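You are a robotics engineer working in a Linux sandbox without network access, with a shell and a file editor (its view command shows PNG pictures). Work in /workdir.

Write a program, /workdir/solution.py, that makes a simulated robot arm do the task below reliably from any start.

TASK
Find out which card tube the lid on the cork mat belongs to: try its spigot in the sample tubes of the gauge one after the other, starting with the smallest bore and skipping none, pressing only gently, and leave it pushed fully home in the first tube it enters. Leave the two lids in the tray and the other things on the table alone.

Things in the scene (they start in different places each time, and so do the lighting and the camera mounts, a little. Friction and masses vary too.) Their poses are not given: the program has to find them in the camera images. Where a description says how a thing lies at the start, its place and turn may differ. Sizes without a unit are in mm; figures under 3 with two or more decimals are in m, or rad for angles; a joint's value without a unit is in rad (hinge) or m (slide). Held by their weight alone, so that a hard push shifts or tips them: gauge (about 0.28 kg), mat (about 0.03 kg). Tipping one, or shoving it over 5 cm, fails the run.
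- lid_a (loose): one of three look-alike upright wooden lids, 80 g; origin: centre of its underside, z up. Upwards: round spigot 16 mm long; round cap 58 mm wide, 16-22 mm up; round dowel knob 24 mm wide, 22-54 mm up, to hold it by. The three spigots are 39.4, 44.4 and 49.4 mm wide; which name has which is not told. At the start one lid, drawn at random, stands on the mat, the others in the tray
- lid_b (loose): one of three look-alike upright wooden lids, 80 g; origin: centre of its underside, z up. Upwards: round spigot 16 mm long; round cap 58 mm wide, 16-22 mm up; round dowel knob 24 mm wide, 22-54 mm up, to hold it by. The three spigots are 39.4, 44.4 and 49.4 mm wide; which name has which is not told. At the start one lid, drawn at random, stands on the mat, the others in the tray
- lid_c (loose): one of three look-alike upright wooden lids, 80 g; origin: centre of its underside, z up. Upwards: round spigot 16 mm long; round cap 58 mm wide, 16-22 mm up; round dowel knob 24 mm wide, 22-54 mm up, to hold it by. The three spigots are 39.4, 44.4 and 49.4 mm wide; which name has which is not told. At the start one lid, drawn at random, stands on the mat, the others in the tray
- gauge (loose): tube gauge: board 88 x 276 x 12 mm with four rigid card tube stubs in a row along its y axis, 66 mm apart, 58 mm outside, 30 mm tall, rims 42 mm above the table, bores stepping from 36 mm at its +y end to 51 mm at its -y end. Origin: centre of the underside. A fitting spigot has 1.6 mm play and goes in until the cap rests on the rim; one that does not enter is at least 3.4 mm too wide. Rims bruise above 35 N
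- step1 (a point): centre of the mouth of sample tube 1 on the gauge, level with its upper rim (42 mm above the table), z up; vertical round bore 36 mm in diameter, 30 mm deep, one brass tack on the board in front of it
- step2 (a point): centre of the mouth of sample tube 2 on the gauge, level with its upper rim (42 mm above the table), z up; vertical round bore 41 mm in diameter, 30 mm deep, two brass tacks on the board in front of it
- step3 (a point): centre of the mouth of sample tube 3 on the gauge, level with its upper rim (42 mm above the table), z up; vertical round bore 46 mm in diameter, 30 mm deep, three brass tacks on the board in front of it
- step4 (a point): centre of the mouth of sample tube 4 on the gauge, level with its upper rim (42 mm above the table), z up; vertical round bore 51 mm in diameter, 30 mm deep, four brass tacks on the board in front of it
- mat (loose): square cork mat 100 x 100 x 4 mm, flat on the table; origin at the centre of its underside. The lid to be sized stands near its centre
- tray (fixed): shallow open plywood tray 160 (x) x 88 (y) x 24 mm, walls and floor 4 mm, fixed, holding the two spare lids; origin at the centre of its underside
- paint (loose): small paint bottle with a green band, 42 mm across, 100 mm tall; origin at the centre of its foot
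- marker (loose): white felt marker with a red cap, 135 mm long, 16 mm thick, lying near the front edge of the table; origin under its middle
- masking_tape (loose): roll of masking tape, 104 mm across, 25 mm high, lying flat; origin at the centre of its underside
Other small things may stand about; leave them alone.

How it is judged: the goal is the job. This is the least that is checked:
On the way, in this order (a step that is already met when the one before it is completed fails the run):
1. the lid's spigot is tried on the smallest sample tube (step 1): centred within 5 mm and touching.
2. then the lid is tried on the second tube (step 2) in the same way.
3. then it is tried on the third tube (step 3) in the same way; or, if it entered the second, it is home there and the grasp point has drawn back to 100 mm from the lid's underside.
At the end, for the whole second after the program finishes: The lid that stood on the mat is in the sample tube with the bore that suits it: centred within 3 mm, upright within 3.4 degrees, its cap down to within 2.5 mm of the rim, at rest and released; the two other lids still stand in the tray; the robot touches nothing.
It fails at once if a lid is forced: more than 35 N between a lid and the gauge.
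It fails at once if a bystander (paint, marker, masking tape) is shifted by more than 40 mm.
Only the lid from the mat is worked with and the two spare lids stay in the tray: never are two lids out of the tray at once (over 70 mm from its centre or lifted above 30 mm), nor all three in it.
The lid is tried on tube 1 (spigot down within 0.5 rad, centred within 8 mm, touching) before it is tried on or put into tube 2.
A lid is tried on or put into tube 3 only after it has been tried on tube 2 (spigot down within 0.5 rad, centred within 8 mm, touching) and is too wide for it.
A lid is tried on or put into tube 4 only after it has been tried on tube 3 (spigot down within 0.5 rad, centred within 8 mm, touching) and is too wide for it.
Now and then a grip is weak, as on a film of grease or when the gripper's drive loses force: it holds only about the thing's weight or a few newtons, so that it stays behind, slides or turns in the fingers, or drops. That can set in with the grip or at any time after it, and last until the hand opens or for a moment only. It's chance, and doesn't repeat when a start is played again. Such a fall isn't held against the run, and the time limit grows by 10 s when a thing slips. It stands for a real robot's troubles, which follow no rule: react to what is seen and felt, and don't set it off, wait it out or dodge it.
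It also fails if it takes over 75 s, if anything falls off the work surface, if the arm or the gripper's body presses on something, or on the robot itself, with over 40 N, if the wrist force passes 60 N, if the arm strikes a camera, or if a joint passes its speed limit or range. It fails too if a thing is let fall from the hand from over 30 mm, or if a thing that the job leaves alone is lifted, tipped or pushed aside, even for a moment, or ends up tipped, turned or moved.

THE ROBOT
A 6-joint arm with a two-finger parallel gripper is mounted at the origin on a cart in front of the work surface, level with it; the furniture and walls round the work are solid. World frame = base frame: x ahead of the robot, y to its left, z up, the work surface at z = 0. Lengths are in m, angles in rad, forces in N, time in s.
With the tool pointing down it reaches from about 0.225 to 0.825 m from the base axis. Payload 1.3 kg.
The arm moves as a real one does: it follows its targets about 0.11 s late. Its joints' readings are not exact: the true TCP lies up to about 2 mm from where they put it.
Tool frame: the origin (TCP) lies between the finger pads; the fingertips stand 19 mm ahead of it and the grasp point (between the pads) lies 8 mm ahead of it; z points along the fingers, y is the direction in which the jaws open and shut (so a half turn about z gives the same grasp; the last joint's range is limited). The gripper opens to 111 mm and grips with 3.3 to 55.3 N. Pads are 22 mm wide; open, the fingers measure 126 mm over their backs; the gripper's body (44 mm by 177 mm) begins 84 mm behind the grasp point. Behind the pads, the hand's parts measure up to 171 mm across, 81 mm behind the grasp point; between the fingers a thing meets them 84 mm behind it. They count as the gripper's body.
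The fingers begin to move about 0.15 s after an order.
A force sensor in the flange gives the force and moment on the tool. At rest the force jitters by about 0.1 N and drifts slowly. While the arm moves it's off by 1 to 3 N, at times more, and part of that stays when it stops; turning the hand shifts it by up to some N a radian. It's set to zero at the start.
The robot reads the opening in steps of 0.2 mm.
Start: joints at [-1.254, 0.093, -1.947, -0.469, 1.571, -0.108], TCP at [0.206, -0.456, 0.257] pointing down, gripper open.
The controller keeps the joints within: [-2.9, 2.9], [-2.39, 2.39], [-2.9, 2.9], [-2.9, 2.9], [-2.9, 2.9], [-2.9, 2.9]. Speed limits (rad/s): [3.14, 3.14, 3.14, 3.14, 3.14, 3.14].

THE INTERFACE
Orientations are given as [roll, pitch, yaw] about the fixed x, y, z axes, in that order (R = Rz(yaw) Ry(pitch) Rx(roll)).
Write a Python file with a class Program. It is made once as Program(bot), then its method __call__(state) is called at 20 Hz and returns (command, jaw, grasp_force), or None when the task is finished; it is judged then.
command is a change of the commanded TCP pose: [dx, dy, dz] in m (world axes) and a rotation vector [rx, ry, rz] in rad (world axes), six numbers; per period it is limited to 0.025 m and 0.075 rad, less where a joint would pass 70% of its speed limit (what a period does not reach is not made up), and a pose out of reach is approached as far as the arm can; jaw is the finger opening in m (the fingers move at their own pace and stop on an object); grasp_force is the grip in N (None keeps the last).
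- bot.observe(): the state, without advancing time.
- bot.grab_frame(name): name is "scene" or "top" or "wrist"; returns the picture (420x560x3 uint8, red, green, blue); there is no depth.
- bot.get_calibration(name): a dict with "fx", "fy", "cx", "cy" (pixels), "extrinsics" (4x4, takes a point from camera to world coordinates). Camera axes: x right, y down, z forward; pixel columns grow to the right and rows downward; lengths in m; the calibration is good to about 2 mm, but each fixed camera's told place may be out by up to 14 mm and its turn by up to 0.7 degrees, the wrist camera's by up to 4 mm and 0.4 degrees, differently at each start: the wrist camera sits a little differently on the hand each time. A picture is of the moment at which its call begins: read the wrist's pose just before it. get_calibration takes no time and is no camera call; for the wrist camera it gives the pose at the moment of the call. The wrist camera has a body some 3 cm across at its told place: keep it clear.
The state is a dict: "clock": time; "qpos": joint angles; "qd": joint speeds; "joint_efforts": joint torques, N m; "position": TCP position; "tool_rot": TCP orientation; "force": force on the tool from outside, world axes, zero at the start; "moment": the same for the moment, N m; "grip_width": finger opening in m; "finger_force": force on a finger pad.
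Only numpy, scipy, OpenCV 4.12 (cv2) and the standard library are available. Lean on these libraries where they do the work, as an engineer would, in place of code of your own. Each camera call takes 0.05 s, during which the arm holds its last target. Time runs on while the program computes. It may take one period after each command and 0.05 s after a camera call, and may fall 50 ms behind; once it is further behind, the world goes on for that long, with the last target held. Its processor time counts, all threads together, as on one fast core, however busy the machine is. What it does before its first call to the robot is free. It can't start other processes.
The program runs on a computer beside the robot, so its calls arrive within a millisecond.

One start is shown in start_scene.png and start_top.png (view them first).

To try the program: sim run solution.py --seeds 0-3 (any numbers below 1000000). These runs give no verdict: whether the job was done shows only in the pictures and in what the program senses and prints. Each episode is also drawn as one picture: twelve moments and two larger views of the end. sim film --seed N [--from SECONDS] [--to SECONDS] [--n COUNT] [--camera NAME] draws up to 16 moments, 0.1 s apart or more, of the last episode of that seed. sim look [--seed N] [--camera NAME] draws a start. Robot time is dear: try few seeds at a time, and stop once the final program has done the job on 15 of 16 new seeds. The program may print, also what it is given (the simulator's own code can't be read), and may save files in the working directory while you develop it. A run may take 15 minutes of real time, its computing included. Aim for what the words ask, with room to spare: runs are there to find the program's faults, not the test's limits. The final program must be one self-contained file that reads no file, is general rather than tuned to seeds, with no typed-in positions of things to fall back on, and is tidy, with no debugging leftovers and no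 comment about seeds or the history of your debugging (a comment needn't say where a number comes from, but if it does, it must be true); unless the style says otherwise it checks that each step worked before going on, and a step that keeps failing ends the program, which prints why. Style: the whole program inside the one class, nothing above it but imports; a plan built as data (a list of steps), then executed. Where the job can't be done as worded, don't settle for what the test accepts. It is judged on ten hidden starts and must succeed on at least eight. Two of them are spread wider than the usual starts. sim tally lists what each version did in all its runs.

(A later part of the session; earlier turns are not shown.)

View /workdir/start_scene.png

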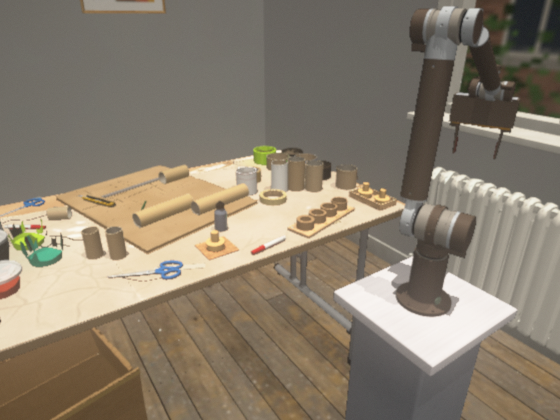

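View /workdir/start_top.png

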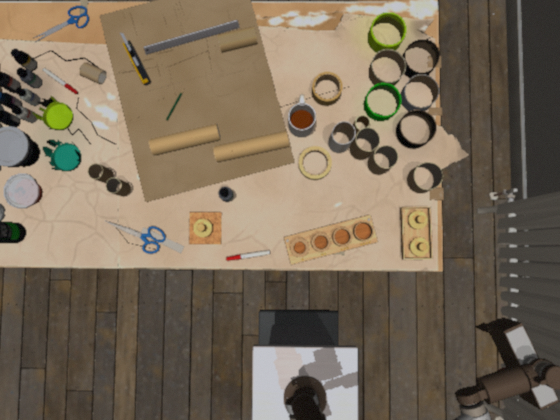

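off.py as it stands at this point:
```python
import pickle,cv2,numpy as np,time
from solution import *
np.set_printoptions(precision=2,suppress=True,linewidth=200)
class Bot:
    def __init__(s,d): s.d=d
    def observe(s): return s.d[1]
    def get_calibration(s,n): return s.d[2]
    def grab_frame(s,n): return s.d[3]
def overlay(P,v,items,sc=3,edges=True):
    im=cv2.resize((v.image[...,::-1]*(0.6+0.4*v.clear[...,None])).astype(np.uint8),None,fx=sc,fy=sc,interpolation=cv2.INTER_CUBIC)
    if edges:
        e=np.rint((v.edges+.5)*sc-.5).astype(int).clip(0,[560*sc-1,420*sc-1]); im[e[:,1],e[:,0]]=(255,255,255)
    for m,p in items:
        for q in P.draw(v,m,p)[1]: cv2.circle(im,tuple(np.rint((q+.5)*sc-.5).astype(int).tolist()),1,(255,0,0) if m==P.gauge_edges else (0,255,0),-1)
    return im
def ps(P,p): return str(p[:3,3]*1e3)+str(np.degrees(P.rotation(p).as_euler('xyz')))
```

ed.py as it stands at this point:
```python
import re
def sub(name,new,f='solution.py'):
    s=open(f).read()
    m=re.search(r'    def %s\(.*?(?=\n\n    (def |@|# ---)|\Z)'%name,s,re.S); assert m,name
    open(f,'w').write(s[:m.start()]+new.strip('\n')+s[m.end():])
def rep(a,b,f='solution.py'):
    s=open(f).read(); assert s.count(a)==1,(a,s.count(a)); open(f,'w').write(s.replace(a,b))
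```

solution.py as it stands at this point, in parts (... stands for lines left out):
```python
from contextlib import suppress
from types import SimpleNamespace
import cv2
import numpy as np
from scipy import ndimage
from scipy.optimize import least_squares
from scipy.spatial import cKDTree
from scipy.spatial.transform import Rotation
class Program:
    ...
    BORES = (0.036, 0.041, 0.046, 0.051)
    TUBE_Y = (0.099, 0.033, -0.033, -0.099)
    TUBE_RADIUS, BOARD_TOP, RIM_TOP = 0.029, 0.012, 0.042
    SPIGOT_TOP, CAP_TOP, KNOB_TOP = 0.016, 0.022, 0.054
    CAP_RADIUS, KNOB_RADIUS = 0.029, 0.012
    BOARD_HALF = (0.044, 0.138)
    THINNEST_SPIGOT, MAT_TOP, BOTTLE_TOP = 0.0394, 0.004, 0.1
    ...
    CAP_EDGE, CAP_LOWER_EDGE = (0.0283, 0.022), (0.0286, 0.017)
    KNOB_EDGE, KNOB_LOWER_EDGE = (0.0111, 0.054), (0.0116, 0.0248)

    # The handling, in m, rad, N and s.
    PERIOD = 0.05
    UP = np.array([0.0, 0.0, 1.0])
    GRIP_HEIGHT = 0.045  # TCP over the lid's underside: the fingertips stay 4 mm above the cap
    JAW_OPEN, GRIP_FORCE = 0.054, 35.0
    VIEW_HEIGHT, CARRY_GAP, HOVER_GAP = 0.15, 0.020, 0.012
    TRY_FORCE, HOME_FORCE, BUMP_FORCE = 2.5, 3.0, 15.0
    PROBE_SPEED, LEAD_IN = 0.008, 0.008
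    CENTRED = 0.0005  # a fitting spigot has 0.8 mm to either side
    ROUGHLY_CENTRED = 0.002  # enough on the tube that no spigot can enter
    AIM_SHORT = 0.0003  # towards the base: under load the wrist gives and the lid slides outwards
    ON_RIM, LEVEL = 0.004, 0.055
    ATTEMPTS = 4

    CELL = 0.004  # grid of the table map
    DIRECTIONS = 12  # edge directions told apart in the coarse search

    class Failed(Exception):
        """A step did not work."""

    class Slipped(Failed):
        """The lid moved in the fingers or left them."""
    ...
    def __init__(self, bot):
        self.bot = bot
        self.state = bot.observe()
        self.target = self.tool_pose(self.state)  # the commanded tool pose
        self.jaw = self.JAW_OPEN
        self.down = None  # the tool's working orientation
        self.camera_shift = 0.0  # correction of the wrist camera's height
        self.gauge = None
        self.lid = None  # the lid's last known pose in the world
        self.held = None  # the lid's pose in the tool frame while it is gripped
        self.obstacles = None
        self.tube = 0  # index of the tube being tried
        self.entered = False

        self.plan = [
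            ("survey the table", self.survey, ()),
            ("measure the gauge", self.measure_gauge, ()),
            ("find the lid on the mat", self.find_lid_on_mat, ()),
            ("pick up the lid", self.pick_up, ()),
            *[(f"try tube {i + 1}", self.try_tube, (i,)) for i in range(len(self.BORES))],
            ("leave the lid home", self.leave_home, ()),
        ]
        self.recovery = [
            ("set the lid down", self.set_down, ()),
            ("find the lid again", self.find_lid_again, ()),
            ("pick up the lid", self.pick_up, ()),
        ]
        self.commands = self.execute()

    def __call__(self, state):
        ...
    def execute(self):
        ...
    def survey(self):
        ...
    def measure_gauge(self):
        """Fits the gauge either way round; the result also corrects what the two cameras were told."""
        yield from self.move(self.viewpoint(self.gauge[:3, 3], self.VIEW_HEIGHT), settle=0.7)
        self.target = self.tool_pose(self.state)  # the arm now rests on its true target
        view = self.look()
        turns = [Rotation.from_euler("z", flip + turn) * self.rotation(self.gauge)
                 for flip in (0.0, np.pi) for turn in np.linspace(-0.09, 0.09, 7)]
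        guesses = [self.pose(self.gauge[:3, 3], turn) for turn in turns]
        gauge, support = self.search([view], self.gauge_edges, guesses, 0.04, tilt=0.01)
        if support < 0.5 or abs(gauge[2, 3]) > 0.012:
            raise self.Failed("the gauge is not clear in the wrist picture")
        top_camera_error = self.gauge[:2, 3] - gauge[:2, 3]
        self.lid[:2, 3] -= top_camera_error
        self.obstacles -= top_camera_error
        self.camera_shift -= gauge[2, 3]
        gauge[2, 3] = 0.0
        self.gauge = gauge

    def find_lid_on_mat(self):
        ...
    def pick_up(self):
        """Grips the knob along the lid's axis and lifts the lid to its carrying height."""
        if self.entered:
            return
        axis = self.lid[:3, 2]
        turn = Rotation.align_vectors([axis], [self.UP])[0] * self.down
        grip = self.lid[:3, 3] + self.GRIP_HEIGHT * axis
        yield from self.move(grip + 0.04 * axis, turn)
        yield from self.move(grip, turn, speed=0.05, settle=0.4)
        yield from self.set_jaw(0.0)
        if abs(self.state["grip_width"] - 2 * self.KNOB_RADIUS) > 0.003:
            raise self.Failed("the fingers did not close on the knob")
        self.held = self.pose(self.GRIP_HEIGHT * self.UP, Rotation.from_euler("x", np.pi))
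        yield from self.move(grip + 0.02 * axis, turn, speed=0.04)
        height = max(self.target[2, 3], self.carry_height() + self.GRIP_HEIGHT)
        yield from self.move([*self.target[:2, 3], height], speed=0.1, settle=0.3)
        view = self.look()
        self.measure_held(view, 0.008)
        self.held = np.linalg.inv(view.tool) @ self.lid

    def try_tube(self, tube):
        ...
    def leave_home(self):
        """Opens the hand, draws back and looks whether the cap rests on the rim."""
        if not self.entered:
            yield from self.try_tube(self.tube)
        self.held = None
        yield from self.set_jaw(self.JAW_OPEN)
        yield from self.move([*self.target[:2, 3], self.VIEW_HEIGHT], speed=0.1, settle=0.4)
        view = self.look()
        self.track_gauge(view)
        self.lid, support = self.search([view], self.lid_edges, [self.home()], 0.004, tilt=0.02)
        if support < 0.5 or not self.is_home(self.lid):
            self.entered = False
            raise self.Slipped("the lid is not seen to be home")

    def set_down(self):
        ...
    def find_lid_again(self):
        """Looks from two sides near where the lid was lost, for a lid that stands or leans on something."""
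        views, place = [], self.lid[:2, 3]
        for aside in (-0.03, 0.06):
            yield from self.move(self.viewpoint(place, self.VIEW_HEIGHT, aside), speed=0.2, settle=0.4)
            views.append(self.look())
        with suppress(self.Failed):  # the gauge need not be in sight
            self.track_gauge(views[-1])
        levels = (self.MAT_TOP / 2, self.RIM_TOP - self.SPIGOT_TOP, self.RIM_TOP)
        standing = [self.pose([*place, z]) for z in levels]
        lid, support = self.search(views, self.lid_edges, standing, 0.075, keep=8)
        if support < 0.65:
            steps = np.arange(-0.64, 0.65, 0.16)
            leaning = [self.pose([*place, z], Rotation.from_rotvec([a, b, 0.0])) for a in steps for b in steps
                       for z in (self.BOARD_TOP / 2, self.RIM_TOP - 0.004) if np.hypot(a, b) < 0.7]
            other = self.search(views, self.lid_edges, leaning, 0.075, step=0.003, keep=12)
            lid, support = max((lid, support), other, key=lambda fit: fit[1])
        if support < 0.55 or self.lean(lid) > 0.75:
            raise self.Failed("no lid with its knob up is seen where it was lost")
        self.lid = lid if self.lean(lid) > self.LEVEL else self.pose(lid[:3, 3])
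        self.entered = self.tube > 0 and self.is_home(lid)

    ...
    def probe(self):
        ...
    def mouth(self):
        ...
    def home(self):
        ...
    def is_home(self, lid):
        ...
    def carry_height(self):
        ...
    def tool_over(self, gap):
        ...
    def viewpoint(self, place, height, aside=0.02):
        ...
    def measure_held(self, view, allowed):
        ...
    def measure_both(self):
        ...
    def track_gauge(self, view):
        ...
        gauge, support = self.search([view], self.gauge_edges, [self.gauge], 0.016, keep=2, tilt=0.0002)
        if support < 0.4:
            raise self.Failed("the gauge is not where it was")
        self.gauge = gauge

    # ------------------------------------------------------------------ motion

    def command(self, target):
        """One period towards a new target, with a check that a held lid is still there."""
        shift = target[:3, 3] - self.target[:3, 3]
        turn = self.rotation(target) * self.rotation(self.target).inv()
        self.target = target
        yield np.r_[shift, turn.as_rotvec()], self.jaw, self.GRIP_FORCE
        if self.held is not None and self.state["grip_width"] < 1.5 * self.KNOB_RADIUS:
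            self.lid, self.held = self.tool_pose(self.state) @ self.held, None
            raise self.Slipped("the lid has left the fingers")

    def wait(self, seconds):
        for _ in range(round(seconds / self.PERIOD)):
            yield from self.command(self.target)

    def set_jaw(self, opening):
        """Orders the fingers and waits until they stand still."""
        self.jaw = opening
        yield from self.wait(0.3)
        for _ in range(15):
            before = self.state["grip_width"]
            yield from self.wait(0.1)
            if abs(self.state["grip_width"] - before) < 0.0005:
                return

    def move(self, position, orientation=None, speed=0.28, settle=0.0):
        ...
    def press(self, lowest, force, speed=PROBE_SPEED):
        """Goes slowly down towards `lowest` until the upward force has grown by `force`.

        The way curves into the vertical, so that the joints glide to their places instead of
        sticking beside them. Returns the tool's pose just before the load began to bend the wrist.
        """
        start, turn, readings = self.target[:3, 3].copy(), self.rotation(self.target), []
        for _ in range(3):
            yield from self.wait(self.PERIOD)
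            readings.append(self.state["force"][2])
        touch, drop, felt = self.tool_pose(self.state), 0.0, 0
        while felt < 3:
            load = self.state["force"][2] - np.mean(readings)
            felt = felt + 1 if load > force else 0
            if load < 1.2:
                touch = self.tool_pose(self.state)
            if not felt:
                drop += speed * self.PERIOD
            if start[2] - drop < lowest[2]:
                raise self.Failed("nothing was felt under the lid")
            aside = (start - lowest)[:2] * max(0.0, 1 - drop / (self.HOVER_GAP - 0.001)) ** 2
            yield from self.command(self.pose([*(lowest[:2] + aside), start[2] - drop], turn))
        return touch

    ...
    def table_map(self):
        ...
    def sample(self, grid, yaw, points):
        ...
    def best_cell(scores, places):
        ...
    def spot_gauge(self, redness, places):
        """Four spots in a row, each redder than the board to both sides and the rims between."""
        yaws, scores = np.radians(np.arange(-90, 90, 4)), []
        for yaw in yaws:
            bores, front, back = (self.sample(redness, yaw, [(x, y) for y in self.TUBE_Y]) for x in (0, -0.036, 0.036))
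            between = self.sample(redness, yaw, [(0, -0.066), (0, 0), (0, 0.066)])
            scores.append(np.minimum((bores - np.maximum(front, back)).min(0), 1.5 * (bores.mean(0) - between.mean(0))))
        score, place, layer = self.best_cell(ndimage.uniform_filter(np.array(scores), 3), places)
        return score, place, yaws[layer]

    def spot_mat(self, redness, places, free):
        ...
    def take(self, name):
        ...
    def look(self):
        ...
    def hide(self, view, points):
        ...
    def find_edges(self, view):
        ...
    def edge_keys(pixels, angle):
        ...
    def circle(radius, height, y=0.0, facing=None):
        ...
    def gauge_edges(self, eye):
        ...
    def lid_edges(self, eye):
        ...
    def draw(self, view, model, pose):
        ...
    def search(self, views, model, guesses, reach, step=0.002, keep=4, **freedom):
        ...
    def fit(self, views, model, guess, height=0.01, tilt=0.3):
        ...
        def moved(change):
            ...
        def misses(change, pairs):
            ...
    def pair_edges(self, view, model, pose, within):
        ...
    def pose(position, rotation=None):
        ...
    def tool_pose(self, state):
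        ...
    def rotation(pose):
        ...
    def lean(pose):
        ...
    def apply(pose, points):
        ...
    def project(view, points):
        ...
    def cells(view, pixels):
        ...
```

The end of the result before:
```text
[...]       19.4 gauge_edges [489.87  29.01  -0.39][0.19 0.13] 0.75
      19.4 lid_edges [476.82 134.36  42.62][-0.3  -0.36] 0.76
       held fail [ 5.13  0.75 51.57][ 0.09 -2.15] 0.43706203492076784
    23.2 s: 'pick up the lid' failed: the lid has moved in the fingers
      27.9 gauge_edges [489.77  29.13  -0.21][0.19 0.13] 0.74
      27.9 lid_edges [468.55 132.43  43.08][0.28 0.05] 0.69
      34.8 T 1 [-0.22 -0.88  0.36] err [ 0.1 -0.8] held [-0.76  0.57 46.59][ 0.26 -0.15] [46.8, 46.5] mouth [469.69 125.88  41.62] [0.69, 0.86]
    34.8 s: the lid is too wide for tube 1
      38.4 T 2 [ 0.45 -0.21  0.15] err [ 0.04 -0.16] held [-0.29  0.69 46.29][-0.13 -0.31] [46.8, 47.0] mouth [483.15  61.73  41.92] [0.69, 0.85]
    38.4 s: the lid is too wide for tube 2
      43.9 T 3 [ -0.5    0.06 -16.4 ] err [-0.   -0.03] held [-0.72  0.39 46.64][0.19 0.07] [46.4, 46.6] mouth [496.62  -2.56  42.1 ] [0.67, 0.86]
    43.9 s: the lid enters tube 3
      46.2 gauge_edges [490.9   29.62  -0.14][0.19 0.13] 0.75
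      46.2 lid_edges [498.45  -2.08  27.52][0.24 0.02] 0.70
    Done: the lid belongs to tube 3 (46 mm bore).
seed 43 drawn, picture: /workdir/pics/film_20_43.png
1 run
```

```bash
cd /workdir; cat > t7.py <<'E'
from off import *
for f,rs in (('689399',[(6.5,7.8)]),('081376',[(6.6,7.7),(15.4,17.4),(21.6,25.4)])):
    D,L=pickle.load(open(f'd/r{f}.pkl','rb')); print(f, max((np.linalg.norm(s['force']),s['clock']) for s,t in L))
    for i,(s,t) in enumerate(L):
        if any(a<s['clock']<b for a,b in rs) and i%2: print('%.2f'%s['clock'],s['position']*1e3,s['force'],'%.1f %.1f'%(s['grip_width']*1e3,s['finger_force']))
E
python3 t7.py; sim film --seed 43 --from 15 --to 25 --n 16 --camera wrist
```

```text
689399 (np.float64(10.286730193957153), 22.5417)
6.60 [459.12 243.99  49.19] [-3.24  3.16  0.37] 50.5 0.0
6.70 [459.1  243.97  49.19] [-3.02  3.32  0.53] 36.8 0.0
6.80 [459.21 243.86  49.27] [-2.88  2.92  0.84] 23.4 35.0
6.90 [459.22 243.8   49.25] [-3.2   3.22  0.47] 23.2 35.0
7.00 [459.24 243.8   49.25] [-3.24  3.14  0.38] 23.4 19.7
7.10 [458.49 243.76  48.87] [-2.31  3.9   0.55] 23.8 3.4
7.20 [456.46 242.87  51.15] [-3.02  3.95 -1.18] 23.8 3.3
7.30 [455.58 242.61  57.29] [-3.41  3.42 -0.72] 23.8 3.3
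7.40 [456.76 242.45  63.56] [-3.15  3.95 -0.38] 23.8 3.3
7.50 [457.87 241.97  67.53] [-2.78  3.7  -1.1 ] 23.8 3.3
7.60 [457.69 242.08  74.53] [-2.6   3.4  -1.41] 23.4 3.3
7.70 [459.1  242.7   88.13] [-2.75  3.73 -0.17] 3.8 0.0
081376 (np.float64(20.54171966211327), 16.7583)
6.67 [511.59 328.54  49.19] [-2.33  0.    0.1 ] 36.8 0.0
6.78 [511.53 328.75  49.24] [-2.44 -0.36  0.47] 23.4 35.0
6.88 [511.56 328.67  49.2 ] [-2.59 -0.54  0.12] 23.2 35.0
6.97 [511.58 328.69  49.25] [-2.54 -0.3   0.45] 23.4 19.7
7.08 [511.37 328.59  49.15] [-1.62  0.14  1.06] 23.8 6.0
7.17 [508.83 327.28  49.51] [-2.33  0.16 -1.75] 23.8 5.9
7.28 [508.59 327.15  56.14] [-2.58 -0.02 -0.71] 23.8 5.9
7.38 [508.73 327.15  62.1 ] [-2.68  0.05 -0.43] 23.8 5.9
7.47 [509.79 327.53  66.78] [-2.17 -0.21 -0.91] 23.6 5.9
7.58 [509.63 327.44  73.72] [-2.84 -0.36 -1.15] 23.4 5.8
7.67 [511.75 327.78  88.32] [-2.64  0.12  0.66] 4.4 0.0
15.46 [475.62 165.76 109.51] [-3.64  1.43  0.46] 28.9 0.0
15.56 [472.91 147.54 109.32] [-2.17 -0.32  0.55] 29.9 0.0
15.66 [470.   136.72 108.63] [-2.36  0.28  0.68] 29.9 0.1
15.76 [467.95 132.96 108.1 ] [-2.62 -0.47  0.35] 22.8 35.0
15.86 [467.71 132.61 108.09] [-2.2   0.32  1.11] 22.6 35.0
15.96 [467.77 132.73 108.02] [-3.85 -0.01  3.74] 22.6 35.0
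16.06 [469.85 133.36 107.9 ] [-5.36 -0.68 10.65] 22.6 35.0
16.16 [471.34 134.03 107.88] [-5.29 -0.98 14.  ] 22.6 35.1
16.31 [471.8  134.11 107.88] [-5.74 -1.35 14.9 ] 22.6 35.1
16.41 [471.8  134.1  107.88] [-5.98 -1.22 14.67] 22.6 35.1
16.51 [472.15 134.17 107.87] [-6.21 -0.98 15.04] 22.6 35.1
16.61 [473.28 134.15 107.82] [-6.99 -1.02 18.91] 22.6 35.1
16.71 [473.85 134.15 107.81] [-7.   -1.05 18.93] 22.6 35.0
16.81 [473.93 134.17 107.81] [-6.82 -0.79 19.24] 22.6 35.0
16.91 [470.58 133.72 103.1 ] [-0.45  0.58 -0.3 ] 26.1 0.0
17.01 [467.35 132.93  99.08] [-1.48 -0.42  1.05] 40.0 0.0
17.11 [466.47 131.51  96.86] [-2.13 -0.12 -0.63] 51.7 0.0
17.21 [466.67 130.45  96.28] [-2.29 -0.46 -0.01] 53.7 0.0
17.31 [467.09 129.67  96.08] [-2.18 -0.47  0.  ] 53.9 0.0
21.64 [476.94 133.83  87.83] [-2.47  0.09  0.39] 53.9 0.0
21.74 [476.94 133.8   87.81] [-2.31 -0.09  0.34] 44.2 0.0
21.84 [476.92 133.82  87.8 ] [-2.61 -0.22  0.46] 29.1 0.0
21.94 [476.83 134.25  87.78] [-2.46 -0.13  0.14] 23.2 35.0
22.04 [476.83 134.26  87.79] [-2.49 -0.3   0.24] 23.2 35.0
22.14 [476.8  134.26  87.77] [-2.44 -0.17  0.48] 23.8 3.0
22.24 [474.   133.47  87.24] [-2.45 -0.44 -0.62] 23.8 2.4
22.34 [473.07 133.26  92.42] [-3.22 -0.37 -0.76] 23.8 2.4
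22.44 [474.45 133.59  99.82] [-2.34  0.08 -0.13] 23.8 2.4
22.54 [475.7  133.83 105.02] [-2.73 -0.06 -0.02] 23.8 2.4
22.64 [476.02 133.81 106.54] [-2.29  0.26 -0.09] 23.8 2.4
22.74 [476.18 133.81 106.94] [-2.54  0.31 -0.18] 23.8 2.4
22.84 [476.42 133.82 107.22] [-2.59  0.03 -0.4 ] 23.8 2.4
22.94 [476.57 133.86 107.42] [-2.38  0.28 -0.52] 23.8 2.4
23.04 [476.68 133.89 107.52] [-2.51 -0.12 -0.48] 23.8 2.4
23.14 [476.75 133.86 107.59] [-2.49 -0.13 -0.61] 23.8 2.4
23.29 [476.89 133.59 107.66] [-2.59  0.16 -0.78] 23.8 2.4
23.39 [476.96 133.48 107.7 ] [-2.47 -0.13 -0.5 ] 23.8 2.4
23.49 [477.   133.33 107.7 ] [-2.21  0.01 -0.54] 23.8 2.4
23.59 [477.59 132.88 108.15] [-2.17 -0.02 -0.51] 23.8 2.4
23.69 [475.83 131.69 106.78] [-2.42 -0.15  0.47] 23.8 2.4
23.79 [474.05 129.48 105.24] [-2.74 -0.16 -0.25] 23.8 2.4
23.89 [472.83 127.79 104.19] [-2.48  0.28  0.02] 23.8 2.4
23.99 [472.36 126.6  103.35] [-2.24  0.25  0.52] 23.8 2.4
24.09 [471.44 125.76 100.62] [-2.18 -0.41  0.15] 23.8 2.4
24.19 [471.04 125.46  98.05] [-2.69  0.17  0.23] 23.8 2.4
24.29 [470.82 125.36  95.71] [-2.51  0.04  0.34] 23.8 2.4
24.39 [470.68 125.31  93.63] [-2.35 -0.09  0.5 ] 23.8 2.4
24.49 [470.64 125.3   91.81] [-2.55 -0.21  0.42] 23.8 2.4
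24.59 [470.61 125.26  90.07] [-2.38 -0.04  0.55] 23.8 2.4
24.69 [470.6  125.27  88.42] [-2.75 -0.04  0.83] 23.8 2.4
24.79 [470.59 125.27  86.8 ] [-2.36  0.03  0.23] 23.8 2.4
24.89 [470.61 125.27  85.22] [-2.42 -0.28  0.91] 23.8 2.4
24.99 [470.59 125.28  83.61] [-2.51  0.17  0.66] 23.8 2.4
25.09 [471.78 125.62  83.29] [-3.36 -0.03  3.62] 23.8 3.0
25.19 [472.85 125.86  83.25] [-2.66  0.55  6.59] 24.0 3.6
25.29 [473.15 125.78  83.28] [-2.89  0.14  6.32] 24.2 3.4
25.39 [473.12 125.78  83.25] [-3.02  0.06  6.21] 24.2 3.5
picture: /workdir/pics/part_0_43.png
```

```bash
cd /workdir; python3 - <<'E'
from ed import *
sub('command','''
    def command(self, target):
        """One period towards a new target. A held lid must still be there, and is not lifted on a weak grip."""
        shift = target[:3, 3] - self.target[:3, 3]
        turn = self.rotation(target) * self.rotation(self.target).inv()
        self.target = target
        yield np.r_[shift, turn.as_rotvec()], self.jaw, self.GRIP_FORCE
        if self.held is None:
            return
        if self.state["grip_width"] < 1.5 * self.KNOB_RADIUS:
            self.lid, self.held = self.tool_pose(self.state) @ self.held, None
            raise self.Slipped("the lid has left the fingers")
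        if shift[2] > 1e-6:
            self.check_grip()

    def check_grip(self):
        if self.state["finger_force"] < self.GRIP_FORCE / 3:
            raise self.Slipped("the grip has gone weak")
''')
rep('''        view = self.look()
        self.measure_held(view, 0.008)
''','''        self.check_grip()
        view = self.look()
        self.measure_held(view, 0.008)
''')
rep("        yield from self.set_jaw(0.0)\n","        self.idle_force = self.state[\"force\"][2]\n        yield from self.set_jaw(0.0)\n")
rep("        self.gauge = None\n","        self.idle_force = 0.0  # the upward force read with an empty hand\n        self.gauge = None\n")
rep("        touch, drop, felt =","        baseline = min(np.mean(readings), self.idle_force + 4.0)  # more than that is a load, not drift\n        touch, drop, felt =")
rep('[2] - np.mean(readings)','[2] - baseline')
rep("2.5, 3.0, 15.0","2.5, 4.0, 12.0")
rep("        self.obstacles = None\n","        self.obstacles = None  # places on the table where something dark stands\n")
E
t(){ cat solution.py harness.txt inj.txt | sed "s/COND:/$2:/;s/TICKS/$3/;s/,JAW,/,$4,/" > inj$1.py; sim run inj$1.py --seeds $1; }
t 43 "0.05<d<0.125 and abs(st['qd'][0])>.1" 8 0.04;  t 40 "s.tube==1 and d<0.01" 25 0.05; t 44 "0.05<d<0.10 and abs(st['qd'][0])>.1" 14 0.09
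```

```text
seed 43: ran (42.86 s, 4.51 s of it while the program computed)
  peaks (forces smoothed over 0.04 s; joint_speed as a share of its limit): {'wrist_N': 11.12, 'joint_speed': 0.33}
  printed:
    id 081376
      3.0 gauge_edges [490.18  29.49   0.49][0.19 0.12] 0.87
      4.8 lid_edges [511.5  329.25   3.84][-0.02 -0.04] 0.81
    7.4 s: 'pick up the lid' failed: the grip has gone weak
      12.0 gauge_edges [488.05  27.42  -1.18][0.19 0.12] 0.88
      12.0 lid_edges [506.61 335.08   4.29][-0.07 -0.18] 0.74
    INJECT 16.5583 [ 21.07 119.73  22.9 ]
    17.3 s: 'try tube 1' failed: the lid has left the fingers
      20.2 gauge_edges [489.87  29.09  -0.3 ][0.19 0.12] 0.87
      20.2 lid_edges [470.2  126.5   22.03][ 0.62 -1.11] 0.46
      20.2 lid_edges [478.07 183.41   6.54][-3.21 17.33] 0.76
      30.2 T 1 [ 0.02 -1.29  0.21] err [ 0.11 -0.79] held [-0.86  0.79 44.88][ 0.03 -0.35] [44.4, 44.9] mouth [469.7  125.85  41.58] [0.69, 0.87]
    30.2 s: the lid is too wide for tube 1
      33.7 T 2 [ 0.25 -0.4   0.14] err [ 0.03 -0.16] held [-0.64  0.77 44.53][-0.06 -0.43] [44.6, 45.2] mouth [483.16  61.73  41.92] [0.67, 0.86]
    33.7 s: the lid is too wide for tube 2
      39.1 T 3 [ -0.29  -0.02 -15.32] err [-0.   -0.04] held [-0.75  0.34 44.2 ][0.34 0.02] [44.4, 44.2] mouth [496.62  -2.54  42.08] [0.79, 0.85]
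    39.1 s: the lid enters tube 3
      41.5 gauge_edges [490.02  29.65  -0.14][0.18 0.12] 0.76
      41.5 lid_edges [496.83  -1.77  27.24][-0.15 -0.03] 0.73
    Done: the lid belongs to tube 3 (46 mm bore).
seed 43 drawn, picture: /workdir/pics/film_21_43.png
1 run
seed 40: ran (31.24 s, 0.94 s of it while the program computed)
  peaks (forces smoothed over 0.04 s; joint_speed as a share of its limit): {'wrist_N': 10.57, 'joint_speed': 0.3}
  printed:
    id 818116
      2.9 gauge_edges [568.98 -29.14  -2.96][ 0.13 -0.04] 0.85
      4.8 lid_edges [456.24 253.72   3.74][-0.01 -0.01] 0.79
      13.2 T 1 [-0.43 -0.71  0.09] err [ 0.17 -0.72] held [-0.82 -2.27 46.08][ 0.85 -0.07] [45.2, 45.2] mouth [594.58  65.44  41.14] [0.64, 0.8]
    13.2 s: the lid is too wide for tube 1
    INJECT 14.25 [ 2.33  2.35 14.9 ]
       held fail [ 2.33 -3.25 47.09][2.8  1.35] 0.20298296403960525
    14.7 s: 'try tube 2' failed: the lid has moved in the fingers
      18.8 gauge_edges [568.97 -29.13  -0.45][ 0.13 -0.04] 0.72
      18.8 lid_edges [574.6   13.96  41.82][ 0.5  -0.58] 0.78
      27.6 T 2 [ -0.48  -0.15 -15.87] err [ 0.04 -0.22] held [ 0.22 -2.34 45.14][0.8  0.02] [45.1, 45.1] mouth [577.84   2.1   41.82] [0.67, 0.79]
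    27.6 s: the lid enters tube 2
      29.9 gauge_edges [569.03 -29.41  -0.73][ 0.13 -0.04] 0.73
      29.9 lid_edges [577.06   3.18  24.92][ 0.37 -0.45] 0.76
    Done: the lid belongs to tube 2 (41 mm bore).
seed 40 drawn, picture: /workdir/pics/film_22_40.png
1 run
seed 44: ran (37.92 s, 1.02 s of it while the program computed)
  peaks (forces smoothed over 0.04 s; joint_speed as a share of its limit): {'wrist_N': 11.15, 'joint_speed': 0.3}
  printed:
    id 084920
      3.1 gauge_edges [545.32   4.14   2.35][0.48 0.17] 0.87
      5.2 lid_edges [471.89 444.59   3.89][ 0.06 -0.05] 0.87
    INJECT 10.3 [-11.79  90.51  21.37]
       held fail [ 1.04 -6.66 40.87][1.42 0.83] 0.16365848156679239
    11.4 s: 'try tube 1' failed: the lid has moved in the fingers
      14.8 gauge_edges [545.28   3.66  -0.56][0.48 0.17] 0.75
      14.8 lid_edges [524.07 104.26  42.5 ][ 0.32 -0.11] 0.80
      21.5 T 1 [-0.36 -1.15  0.07] err [ 0.09 -0.73] held [-0.21 -1.9  45.8 ][ 0.8  -0.21] [45.7, 45.4] mouth [518.27  98.7   41.83] [0.81, 0.85]
    21.5 s: the lid is too wide for tube 1
      25.1 T 2 [0.46 0.05 0.04] err [ 0.33 -0.19] held [-0.04 -2.08 45.4 ][ 0.83 -0.07] [45.5, 45.6] mouth [536.78  35.8   42.23] [0.8, 0.82]
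    25.1 s: the lid is too wide for tube 2
      28.6 T 3 [ 0.14 -0.12  0.03] err [ 0.1  -0.06] held [-0.06 -2.12 45.4 ][ 0.84 -0.03] [45.4, 45.4] mouth [555.17 -27.28  42.27] [0.8, 0.84]
    28.6 s: the lid is too wide for tube 3
      34.2 T 4 [ -0.41   0.06 -16.16] err [-0.27 -0.03] held [-0.14 -2.26 45.82][0.74 0.23] [45.4, 45.8] mouth [573.65 -90.36  42.18] [0.71, 0.77]
    34.2 s: the lid enters tube 4
      36.5 gauge_edges [545.72   4.36   0.3 ][0.48 0.17] 0.74
      36.5 lid_edges [573.33 -90.44  26.4 ][0.38 0.02] 0.77
    Done: the lid belongs to tube 4 (51 mm bore).
seed 44 drawn, picture: /workdir/pics/film_23_44.png
1 run
```

```bash
cd /workdir; python3 - <<'E'
from ed import *
rep("support < 0.5 or not self.is_home","support < self.LID_SUPPORT or not self.is_home")
rep("support < 0.55 or","support < self.LID_SUPPORT or")
rep("    DIRECTIONS = 12","    LID_SUPPORT = 0.57  # a weaker fit of the lid may be the rim of an empty tube\n    DIRECTIONS = 12")
rep("    CELL = 0.004","    # The pictures.\n    CELL = 0.004")
rep("scores.append(np.minimum((bores - np.maximum(front, back)).min(0), 1.5 * (bores.mean(0) - between.mean(0))))","across, along = (bores - np.maximum(front, back)).min(0), bores.mean(0) - between.mean(0)\n            scores.append(np.minimum(across, 1.5 * along))")
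rep("# the arm now rests on its true target","# the pose read at the start was some mm off the commanded one")
E
sed -n 1,385p solution.py; sim run solution.py --seeds 1000-1007
```

```text
from contextlib import suppress
from types import SimpleNamespace

import cv2
import numpy as np
from scipy import ndimage
from scipy.optimize import least_squares
from scipy.spatial import cKDTree
from scipy.spatial.transform import Rotation


class Program:
    """Tries the lid from the mat in the gauge's tubes, smallest first, and leaves it in the first it enters.

    The top camera finds the gauge and the mat roughly. The wrist camera measures lid and gauge by
    fitting their circular edges; both are seen in one picture, so that the errors of the camera's
    mount and of the arm cancel. The wrist force tells when the lid touches. Poses are 4x4 matrices.
    """

    # The things, in m.
    BORES = (0.036, 0.041, 0.046, 0.051)
    TUBE_Y = (0.099, 0.033, -0.033, -0.099)
    TUBE_RADIUS, BOARD_TOP, RIM_TOP = 0.029, 0.012, 0.042
    SPIGOT_TOP, CAP_TOP, KNOB_TOP = 0.016, 0.022, 0.054
    CAP_RADIUS, KNOB_RADIUS = 0.029, 0.012
    BOARD_HALF = (0.044, 0.138)
    THINNEST_SPIGOT, MAT_TOP, BOTTLE_TOP = 0.0394, 0.004, 0.1
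    # Radius and height at which the lid's bevelled edges show, measured in wrist pictures.
    CAP_EDGE, CAP_LOWER_EDGE = (0.0283, 0.022), (0.0286, 0.017)
    KNOB_EDGE, KNOB_LOWER_EDGE = (0.0111, 0.054), (0.0116, 0.0248)

    # The handling, in m, rad, N and s.
    PERIOD = 0.05
    UP = np.array([0.0, 0.0, 1.0])
    GRIP_HEIGHT = 0.045  # TCP over the lid's underside: the fingertips stay 4 mm above the cap
    JAW_OPEN, GRIP_FORCE = 0.054, 35.0
    VIEW_HEIGHT, CARRY_GAP, HOVER_GAP = 0.15, 0.020, 0.012
    TRY_FORCE, HOME_FORCE, BUMP_FORCE = 2.5, 4.0, 12.0
    PROBE_SPEED, LEAD_IN = 0.008, 0.008
    CENTRED = 0.0005  # a fitting spigot has 0.8 mm to either side
    ROUGHLY_CENTRED = 0.002  # enough on the tube that no spigot can enter
    AIM_SHORT = 0.0003  # towards the base: under load the wrist gives and the lid slides outwards
    ON_RIM, LEVEL = 0.004, 0.055
    ATTEMPTS = 4

    # The pictures.
    CELL = 0.004  # grid of the table map
    LID_SUPPORT = 0.57  # a weaker fit of the lid may be the rim of an empty tube
    DIRECTIONS = 12  # edge directions told apart in the coarse search

    class Failed(Exception):
        """A step did not work."""

    class Slipped(Failed):
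        """The lid moved in the fingers or left them."""

    # ------------------------------------------------------------------ the plan

    def __init__(self, bot):
        self.bot = bot
        self.state = bot.observe()
        self.target = self.tool_pose(self.state)  # the commanded tool pose
        self.jaw = self.JAW_OPEN
        self.down = None  # the tool's working orientation
        self.camera_shift = 0.0  # correction of the wrist camera's height
        self.idle_force = 0.0  # the upward force read with an empty hand
        self.gauge = None
        self.lid = None  # the lid's last known pose in the world
        self.held = None  # the lid's pose in the tool frame while it is gripped
        self.obstacles = None  # places on the table where something dark stands
        self.tube = 0  # index of the tube being tried
        self.entered = False

        self.plan = [
            ("survey the table", self.survey, ()),
            ("measure the gauge", self.measure_gauge, ()),
            ("find the lid on the mat", self.find_lid_on_mat, ()),
            ("pick up the lid", self.pick_up, ()),
            *[(f"try tube {i + 1}", self.try_tube, (i,)) for i in range(len(self.BORES))],
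            ("leave the lid home", self.leave_home, ()),
        ]
        self.recovery = [
            ("set the lid down", self.set_down, ()),
            ("find the lid again", self.find_lid_again, ()),
            ("pick up the lid", self.pick_up, ()),
        ]
        self.commands = self.execute()

    def __call__(self, state):
        self.state = state
        return next(self.commands, None)

    def execute(self):
        """Runs the plan. A step that fails is repeated, after the recovery steps if the grip went wrong."""
        steps, failures = list(self.plan), {}
        while steps:
            name, action, arguments = steps[0]
            try:
                yield from action(*arguments)
                steps.pop(0)
            except self.Failed as failure:
                failures[name] = failures.get(name, 0) + 1
                print(f"{self.state['clock']:.1f} s: '{name}' failed: {failure}")
                if failures[name] >= self.ATTEMPTS:
                    print(f"Giving up: '{name}' failed {self.ATTEMPTS} times.")
                    return
                if isinstance(failure, self.Slipped) or action == self.pick_up:
                    steps = self.recovery + [step for step in steps if step not in self.recovery]
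        print(f"Done: the lid belongs to tube {self.tube + 1} ({self.BORES[self.tube] * 1000:.0f} mm bore).")

    # ------------------------------------------------------------------ the steps

    def survey(self):
        """Finds the gauge by its four reddish bores, the mat by its reddish square, and dark things standing about."""
        yield from self.wait(self.PERIOD)
        colour, places = self.table_map()
        redness = cv2.blur(np.log((colour[..., 0] + 10) / (colour[..., 1] + 10)), (4, 4))  # shadows hardly change it
        score, place, yaw = self.spot_gauge(redness, places)
        if score < 0.03:
            raise self.Failed("no gauge in the top picture")
        self.gauge = self.pose([*place, 0.0], Rotation.from_euler("z", yaw))
        self.down = Rotation.from_euler("xyz", [np.pi, 0.0, np.clip(yaw, -0.7, 0.7)])
        off_gauge = (np.abs((places - place) @ self.gauge[:2, :2]) - self.BOARD_HALF).max(2)
        score, place = self.spot_mat(redness, places, off_gauge > 0.035)
        if score < 0.03:
            raise self.Failed("no cork mat in the top picture")
        self.lid = self.pose([*place, self.MAT_TOP])
        table = np.median(colour[(off_gauge > 0) & (off_gauge < 0.06)], axis=0)
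        red, _, blue = cv2.split(cv2.blur(colour, (3, 3)) / table)
        self.obstacles = places[(red < 0.55) & (blue < 0.7) & (blue > 1.1 * red)]  # dark, and bluer than a shadow

    def measure_gauge(self):
        """Fits the gauge either way round; the result also corrects what the two cameras were told."""
        yield from self.move(self.viewpoint(self.gauge[:3, 3], self.VIEW_HEIGHT), settle=0.7)
        self.target = self.tool_pose(self.state)  # the pose read at the start was some mm off the commanded one
        view = self.look()
        turns = [Rotation.from_euler("z", flip + turn) * self.rotation(self.gauge)
                 for flip in (0.0, np.pi) for turn in np.linspace(-0.09, 0.09, 7)]
        guesses = [self.pose(self.gauge[:3, 3], turn) for turn in turns]
        gauge, support = self.search([view], self.gauge_edges, guesses, 0.04, tilt=0.01)
        if support < 0.5 or abs(gauge[2, 3]) > 0.012:
            raise self.Failed("the gauge is not clear in the wrist picture")
        top_camera_error = self.gauge[:2, 3] - gauge[:2, 3]
        self.lid[:2, 3] -= top_camera_error
        self.obstacles -= top_camera_error
        self.camera_shift -= gauge[2, 3]
        gauge[2, 3] = 0.0
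        self.gauge = gauge

    def find_lid_on_mat(self):
        yield from self.move(self.viewpoint(self.lid[:3, 3], 0.11), settle=0.4)
        lid, support = self.search([self.look()], self.lid_edges, [self.lid], 0.05, height=0.0005, tilt=0.003)
        if support < 0.45:
            raise self.Failed("no lid seen on the mat")
        self.lid = self.pose([*lid[:2, 3], self.MAT_TOP])

    def pick_up(self):
        """Grips the knob along the lid's axis and lifts the lid to its carrying height."""
        if self.entered:
            return
        axis = self.lid[:3, 2]
        turn = Rotation.align_vectors([axis], [self.UP])[0] * self.down
        grip = self.lid[:3, 3] + self.GRIP_HEIGHT * axis
        yield from self.move(grip + 0.04 * axis, turn)
        yield from self.move(grip, turn, speed=0.05, settle=0.4)
        self.idle_force = self.state["force"][2]
        yield from self.set_jaw(0.0)
        if abs(self.state["grip_width"] - 2 * self.KNOB_RADIUS) > 0.003:
            raise self.Failed("the fingers did not close on the knob")
        self.held = self.pose(self.GRIP_HEIGHT * self.UP, Rotation.from_euler("x", np.pi))
        yield from self.move(grip + 0.02 * axis, turn, speed=0.04)
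        height = max(self.target[2, 3], self.carry_height() + self.GRIP_HEIGHT)
        yield from self.move([*self.target[:2, 3], height], speed=0.1, settle=0.3)
        self.check_grip()
        view = self.look()
        self.measure_held(view, 0.008)
        self.held = np.linalg.inv(view.tool) @ self.lid

    def try_tube(self, tube):
        """Presses the spigot gently on a tube. It counts as too wide only if it is stopped while centred."""
        if self.entered:
            return
        self.tube = tube
        allowed = self.CENTRED if self.BORES[tube] > self.THINNEST_SPIGOT else self.ROUGHLY_CENTRED
        for _ in range(3):
            offset = yield from self.probe()
            if offset[2] < -self.ON_RIM:
                print(f"{self.state['clock']:.1f} s: the lid enters tube {tube + 1}")
                yield from self.press(self.target[:3, 3] - 0.02 * self.UP, self.HOME_FORCE)
                self.entered = True
                return
            if np.linalg.norm(offset[:2]) < allowed and offset[2] < self.ON_RIM and tube < len(self.BORES) - 1:
                print(f"{self.state['clock']:.1f} s: the lid is too wide for tube {tube + 1}")
                return
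        raise self.Failed("the lid neither enters nor can be shown to be too wide")

    def leave_home(self):
        """Opens the hand, draws back and looks whether the cap rests on the rim."""
        if not self.entered:
            yield from self.try_tube(self.tube)
        self.held = None
        yield from self.set_jaw(self.JAW_OPEN)
        yield from self.move([*self.target[:2, 3], self.VIEW_HEIGHT], speed=0.1, settle=0.4)
        view = self.look()
        self.track_gauge(view)
        self.lid, support = self.search([view], self.lid_edges, [self.home()], 0.004, tilt=0.02)
        if support < self.LID_SUPPORT or not self.is_home(self.lid):
            self.entered = False
            raise self.Slipped("the lid is not seen to be home")

    def set_down(self):
        """Lowers a lid that is still between the fingers on to what is under it, and opens the hand."""
        if self.held is not None:
            centred, here = self.tool_over(0.0)[:2], self.target[:2, 3]
            place = centred if np.linalg.norm(centred - here) < 2 * self.LEAD_IN else here
            with suppress(self.Slipped):
                yield from self.press([*place, self.GRIP_HEIGHT - 0.01], self.TRY_FORCE, speed=0.016)
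                self.lid, self.held = self.target @ self.held, None
        yield from self.set_jaw(self.JAW_OPEN)
        yield from self.move(self.apply(self.target, -0.04 * self.UP), self.rotation(self.target), speed=0.1)

    def find_lid_again(self):
        """Looks from two sides near where the lid was lost, for a lid that stands or leans on something."""
        views, place = [], self.lid[:2, 3]
        for aside in (-0.03, 0.06):
            yield from self.move(self.viewpoint(place, self.VIEW_HEIGHT, aside), speed=0.2, settle=0.4)
            views.append(self.look())
        with suppress(self.Failed):  # the gauge need not be in sight
            self.track_gauge(views[-1])
        levels = (self.MAT_TOP / 2, self.RIM_TOP - self.SPIGOT_TOP, self.RIM_TOP)
        standing = [self.pose([*place, z]) for z in levels]
        lid, support = self.search(views, self.lid_edges, standing, 0.075, keep=8)
        if support < 0.65:
            steps = np.arange(-0.64, 0.65, 0.16)
            leaning = [self.pose([*place, z], Rotation.from_rotvec([a, b, 0.0])) for a in steps for b in steps
                       for z in (self.BOARD_TOP / 2, self.RIM_TOP - 0.004) if np.hypot(a, b) < 0.7]
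            other = self.search(views, self.lid_edges, leaning, 0.075, step=0.003, keep=12)
            lid, support = max((lid, support), other, key=lambda fit: fit[1])
        if support < self.LID_SUPPORT or self.lean(lid) > 0.75:
            raise self.Failed("no lid with its knob up is seen where it was lost")
        self.lid = lid if self.lean(lid) > self.LEVEL else self.pose(lid[:3, 3])
        self.entered = self.tube > 0 and self.is_home(lid)

    # ------------------------------------------------------------------ lid and gauge

    def probe(self):
        """Lowers the lid on the tube until it is stopped; returns where its underside was, from the point aimed at."""
        outward = np.r_[self.mouth()[:2], 0.0] / np.linalg.norm(self.mouth()[:2])
        lead_in, aim = self.LEAD_IN * np.cross(self.UP, outward), -self.AIM_SHORT * outward
        rise = self.tool_over(self.HOVER_GAP)[2] - self.target[2, 3]
        if rise > 0:
            yield from self.move(self.target[:3, 3] + (rise + 0.002) * self.UP, speed=0.03)
        yield from self.move(np.r_[self.tool_over(0.0)[:2], self.target[2, 3]] + lead_in, speed=0.15)
        yield from self.move(self.tool_over(self.HOVER_GAP) + lead_in, speed=0.08, settle=0.1)
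        self.measure_both()
        lowest = self.tool_over(-self.SPIGOT_TOP - 0.012) + aim
        touch = yield from self.press(lowest, self.TRY_FORCE)
        view = self.measure_both()
        height = self.lid[2, 3] - self.mouth()[2]
        if abs(height) < self.ON_RIM:
            # A lid on the rim is at the rim's height, which fixes its distance along the line of sight.
            sight = self.apply(self.lid, self.CAP_TOP * self.UP) - view.camera[:3, 3]
            self.lid[:3, 3] -= sight * height / sight[2]
            # What the arm missed its target by is allowed for from now on.
            self.target[:2, 3] += 0.8 * (touch[:2, 3] - lowest[:2])
        self.held = np.linalg.inv(view.tool) @ self.lid
        return (touch @ self.held)[:3, 3] - self.mouth() - aim

    def mouth(self):
        return self.apply(self.gauge, [0.0, self.TUBE_Y[self.tube], self.RIM_TOP])

    def home(self):
        return self.pose(self.mouth() - self.SPIGOT_TOP * self.UP)

    def is_home(self, lid):
        error = lid[:3, 3] - self.home()[:3, 3]
        return np.linalg.norm(error[:2]) < 0.003 and -0.004 < error[2] < 0.0025 and self.lean(lid) < self.LEVEL

    def carry_height(self):
        """The lid travels just above the rims, unless something that may be the paint bottle is near its way."""
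        way = np.linspace(self.lid[:2, 3], self.mouth()[:2], 30)
        blocked = (cKDTree(way).query(self.obstacles)[0] < 0.055).any()
        return (self.BOTTLE_TOP if blocked else self.RIM_TOP) + self.CARRY_GAP

    def tool_over(self, gap):
        """The TCP position that puts the held lid's underside `gap` above the tube's mouth."""
        return self.mouth() + gap * self.UP - self.down.apply(self.held[:3, 3])

    def viewpoint(self, place, height, aside=0.02):
        """A TCP position from which the wrist camera sees `place` clear of the fingers."""
        return np.r_[place[:2], height] + self.down.apply([-0.04, aside, 0.0])

    def measure_held(self, view, allowed):
        """Updates the lid's pose in the hand, which must be within `allowed` of what was expected."""
        expected = view.tool @ self.held
        lid, support = self.search([view], self.lid_edges, [expected], allowed, step=0.0007, tilt=0.03)
        self.lid = expected
        if support < 0.4 or np.linalg.norm(lid[:3, 3] - expected[:3, 3]) > allowed or self.lean(lid) > self.LEVEL:
            raise self.Slipped("the lid has moved in the fingers")
        self.lid = lid

    def measure_both(self):
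        """Measures the held lid and the gauge in one picture, and returns that view."""
        view = self.look()
        self.measure_held(view, 0.004)
        self.hide(view, self.apply(self.lid, self.circle(self.CAP_RADIUS + 0.002, self.SPIGOT_TOP + 0.003)[0]))
        self.track_gauge(view)
        return view

    def track_gauge(self, view):
        """Updates the gauge, which may have slid on the table but lies as level as before."""
        gauge, support = self.search([view], self.gauge_edges, [self.gauge], 0.016, keep=2, tilt=0.0002)
        if support < 0.4:
            raise self.Failed("the gauge is not where it was")
        self.gauge = gauge

    # ------------------------------------------------------------------ motion

    def command(self, target):
        """One period towards a new target. A held lid must still be there, and is not lifted on a weak grip."""
        shift = target[:3, 3] - self.target[:3, 3]
        turn = self.rotation(target) * self.rotation(self.target).inv()
        self.target = target
        yield np.r_[shift, turn.as_rotvec()], self.jaw, self.GRIP_FORCE
        if self.held is None:
            return
        if self.state["grip_width"] < 1.5 * self.KNOB_RADIUS:
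            self.lid, self.held = self.tool_pose(self.state) @ self.held, None
            raise self.Slipped("the lid has left the fingers")
        if shift[2] > 1e-6:
            self.check_grip()

    def check_grip(self):
        if self.state["finger_force"] < self.GRIP_FORCE / 3:
            raise self.Slipped("the grip has gone weak")

    def wait(self, seconds):
        for _ in range(round(seconds / self.PERIOD)):
            yield from self.command(self.target)

    def set_jaw(self, opening):
        """Orders the fingers and waits until they stand still."""
        self.jaw = opening
        yield from self.wait(0.3)
        for _ in range(15):
            before = self.state["grip_width"]
            yield from self.wait(0.1)
            if abs(self.state["grip_width"] - before) < 0.0005:
                return

    def move(self, position, orientation=None, speed=0.28, settle=0.0):
        """A straight, smooth move at a mean `speed`, which stops if the hand bumps into something."""
        start, start_turn, force = self.target[:3, 3], self.rotation(self.target), self.state["force"]
        shift = position - start
        turn = ((self.down if orientation is None else orientation) * start_turn.inv()).as_rotvec()
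        seconds = max(np.linalg.norm(shift) / speed, np.linalg.norm(turn) / 0.8, 0.4)
        for time in np.linspace(0.0, 1.0, round(seconds / self.PERIOD) + 1)[1:]:
            share = time * time * (3 - 2 * time)
            yield from self.command(self.pose(start + share * shift, Rotation.from_rotvec(share * turn) * start_turn))
            if (force - self.state["force"]) @ shift > self.BUMP_FORCE * np.linalg.norm(shift):
                yield from self.command(self.tool_pose(self.state))
                raise self.Failed("the hand bumped into something")
        yield from self.wait(settle)

    def press(self, lowest, force, speed=PROBE_SPEED):
        """Goes slowly down towards `lowest` until the upward force has grown by `force`.

        The way curves into the vertical, so that the joints glide to their places instead of
        sticking beside them. Returns the tool's pose just before the load began to bend the wrist.
        """
        start, turn, readings = self.target[:3, 3].copy(), self.rotation(self.target), []
        for _ in range(3):
            yield from self.wait(self.PERIOD)
            readings.append(self.state["force"][2])
        baseline = min(np.mean(readings), self.idle_force + 4.0)  # more than that is a load, not drift
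        touch, drop, felt = self.tool_pose(self.state), 0.0, 0
        while felt < 3:
            load = self.state["force"][2] - baseline
            felt = felt + 1 if load > force else 0
            if load < 1.2:
                touch = self.tool_pose(self.state)
            if not felt:
                drop += speed * self.PERIOD
            if start[2] - drop < lowest[2]:
                raise self.Failed("nothing was felt under the lid")
seed 1000: ran (28.73 s, 0.53 s of it while the program computed)
  peaks (forces smoothed over 0.04 s; joint_speed as a share of its limit): {'wrist_N': 9.63, 'joint_speed': 0.28}
  printed:
    12.4 s: the lid is too wide for tube 1
    16.0 s: the lid is too wide for tube 2
    19.5 s: the lid is too wide for tube 3
    25.1 s: the lid enters tube 4
    Done: the lid belongs to tube 4 (51 mm bore).
seed 1001: ran (21.35 s, 0.5 s of it while the program computed)
  peaks (forces smoothed over 0.04 s; joint_speed as a share of its limit): {'wrist_N': 11.84, 'joint_speed': 0.31}
  printed:
    12.2 s: the lid is too wide for tube 1
    17.7 s: the lid enters tube 2
    Done: the lid belongs to tube 2 (41 mm bore).
seed 1002: ran (26.72 s, 0.88 s of it while the program computed)
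  peaks (forces smoothed over 0.04 s; joint_speed as a share of its limit): {'wrist_N': 10.51, 'joint_speed': 0.31}
  printed:
    6.8 s: 'pick up the lid' failed: the grip has gone weak
    17.6 s: the lid is too wide for tube 1
    23.1 s: the lid enters tube 2
    Done: the lid belongs to tube 2 (41 mm bore).
seed 1003: ran (21.84 s, 0.49 s of it while the program computed)
  peaks (forces smoothed over 0.04 s; joint_speed as a share of its limit): {'wrist_N': 10.3, 'joint_speed': 0.31}
  printed:
    12.6 s: the lid is too wide for tube 1
    18.1 s: the lid enters tube 2
    Done: the lid belongs to tube 2 (41 mm bore).
seed 1004: ran (22.08 s, 0.58 s of it while the program computed)
  peaks (forces smoothed over 0.04 s; joint_speed as a share of its limit): {'wrist_N': 11.17, 'joint_speed': 0.3}
  printed:
    12.8 s: the lid is too wide for tube 1
    18.4 s: the lid enters tube 2
    Done: the lid belongs to tube 2 (41 mm bore).
seed 1005: ran (22.32 s, 0.47 s of it while the program computed)
  peaks (forces smoothed over 0.04 s; joint_speed as a share of its limit): {'wrist_N': 10.21, 'joint_speed': 0.33}
  printed:
    13.1 s: the lid is too wide for tube 1
    18.6 s: the lid enters tube 2
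    Done: the lid belongs to tube 2 (41 mm bore).
seed 1006: ran (22.49 s, 0.49 s of it while the program computed)
  peaks (forces smoothed over 0.04 s; joint_speed as a share of its limit): {'wrist_N': 9.59, 'joint_speed': 0.3}
  printed:
    13.2 s: the lid is too wide for tube 1
    18.8 s: the lid enters tube 2
    Done: the lid belongs to tube 2 (41 mm bore).
seed 1007: ran (29.96 s, 0.41 s of it while the program computed)
  peaks (forces smoothed over 0.04 s; joint_speed as a share of its limit): {'wrist_N': 11.02, 'joint_speed': 0.33}
  printed:
    13.7 s: the lid is too wide for tube 1
    17.2 s: the lid is too wide for tube 2
    20.7 s: the lid is too wide for tube 3
    26.2 s: the lid enters tube 4
    Done: the lid belongs to tube 4 (51 mm bore).
seed 1000 drawn, picture: /workdir/pics/film_31_1000.png
seed 1001 drawn, picture: /workdir/pics/film_31_1001.png
seed 1002 drawn, picture: /workdir/pics/film_31_1002.png
seed 1003 drawn, picture: /workdir/pics/film_31_1003.png
seed 1004 drawn, picture: /workdir/pics/film_31_1004.png
seed 1005 drawn, picture: /workdir/pics/film_31_1005.png
seed 1006 drawn, picture: /workdir/pics/film_31_1006.png
seed 1007 drawn, picture: /workdir/pics/film_31_1007.png
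8 run
```

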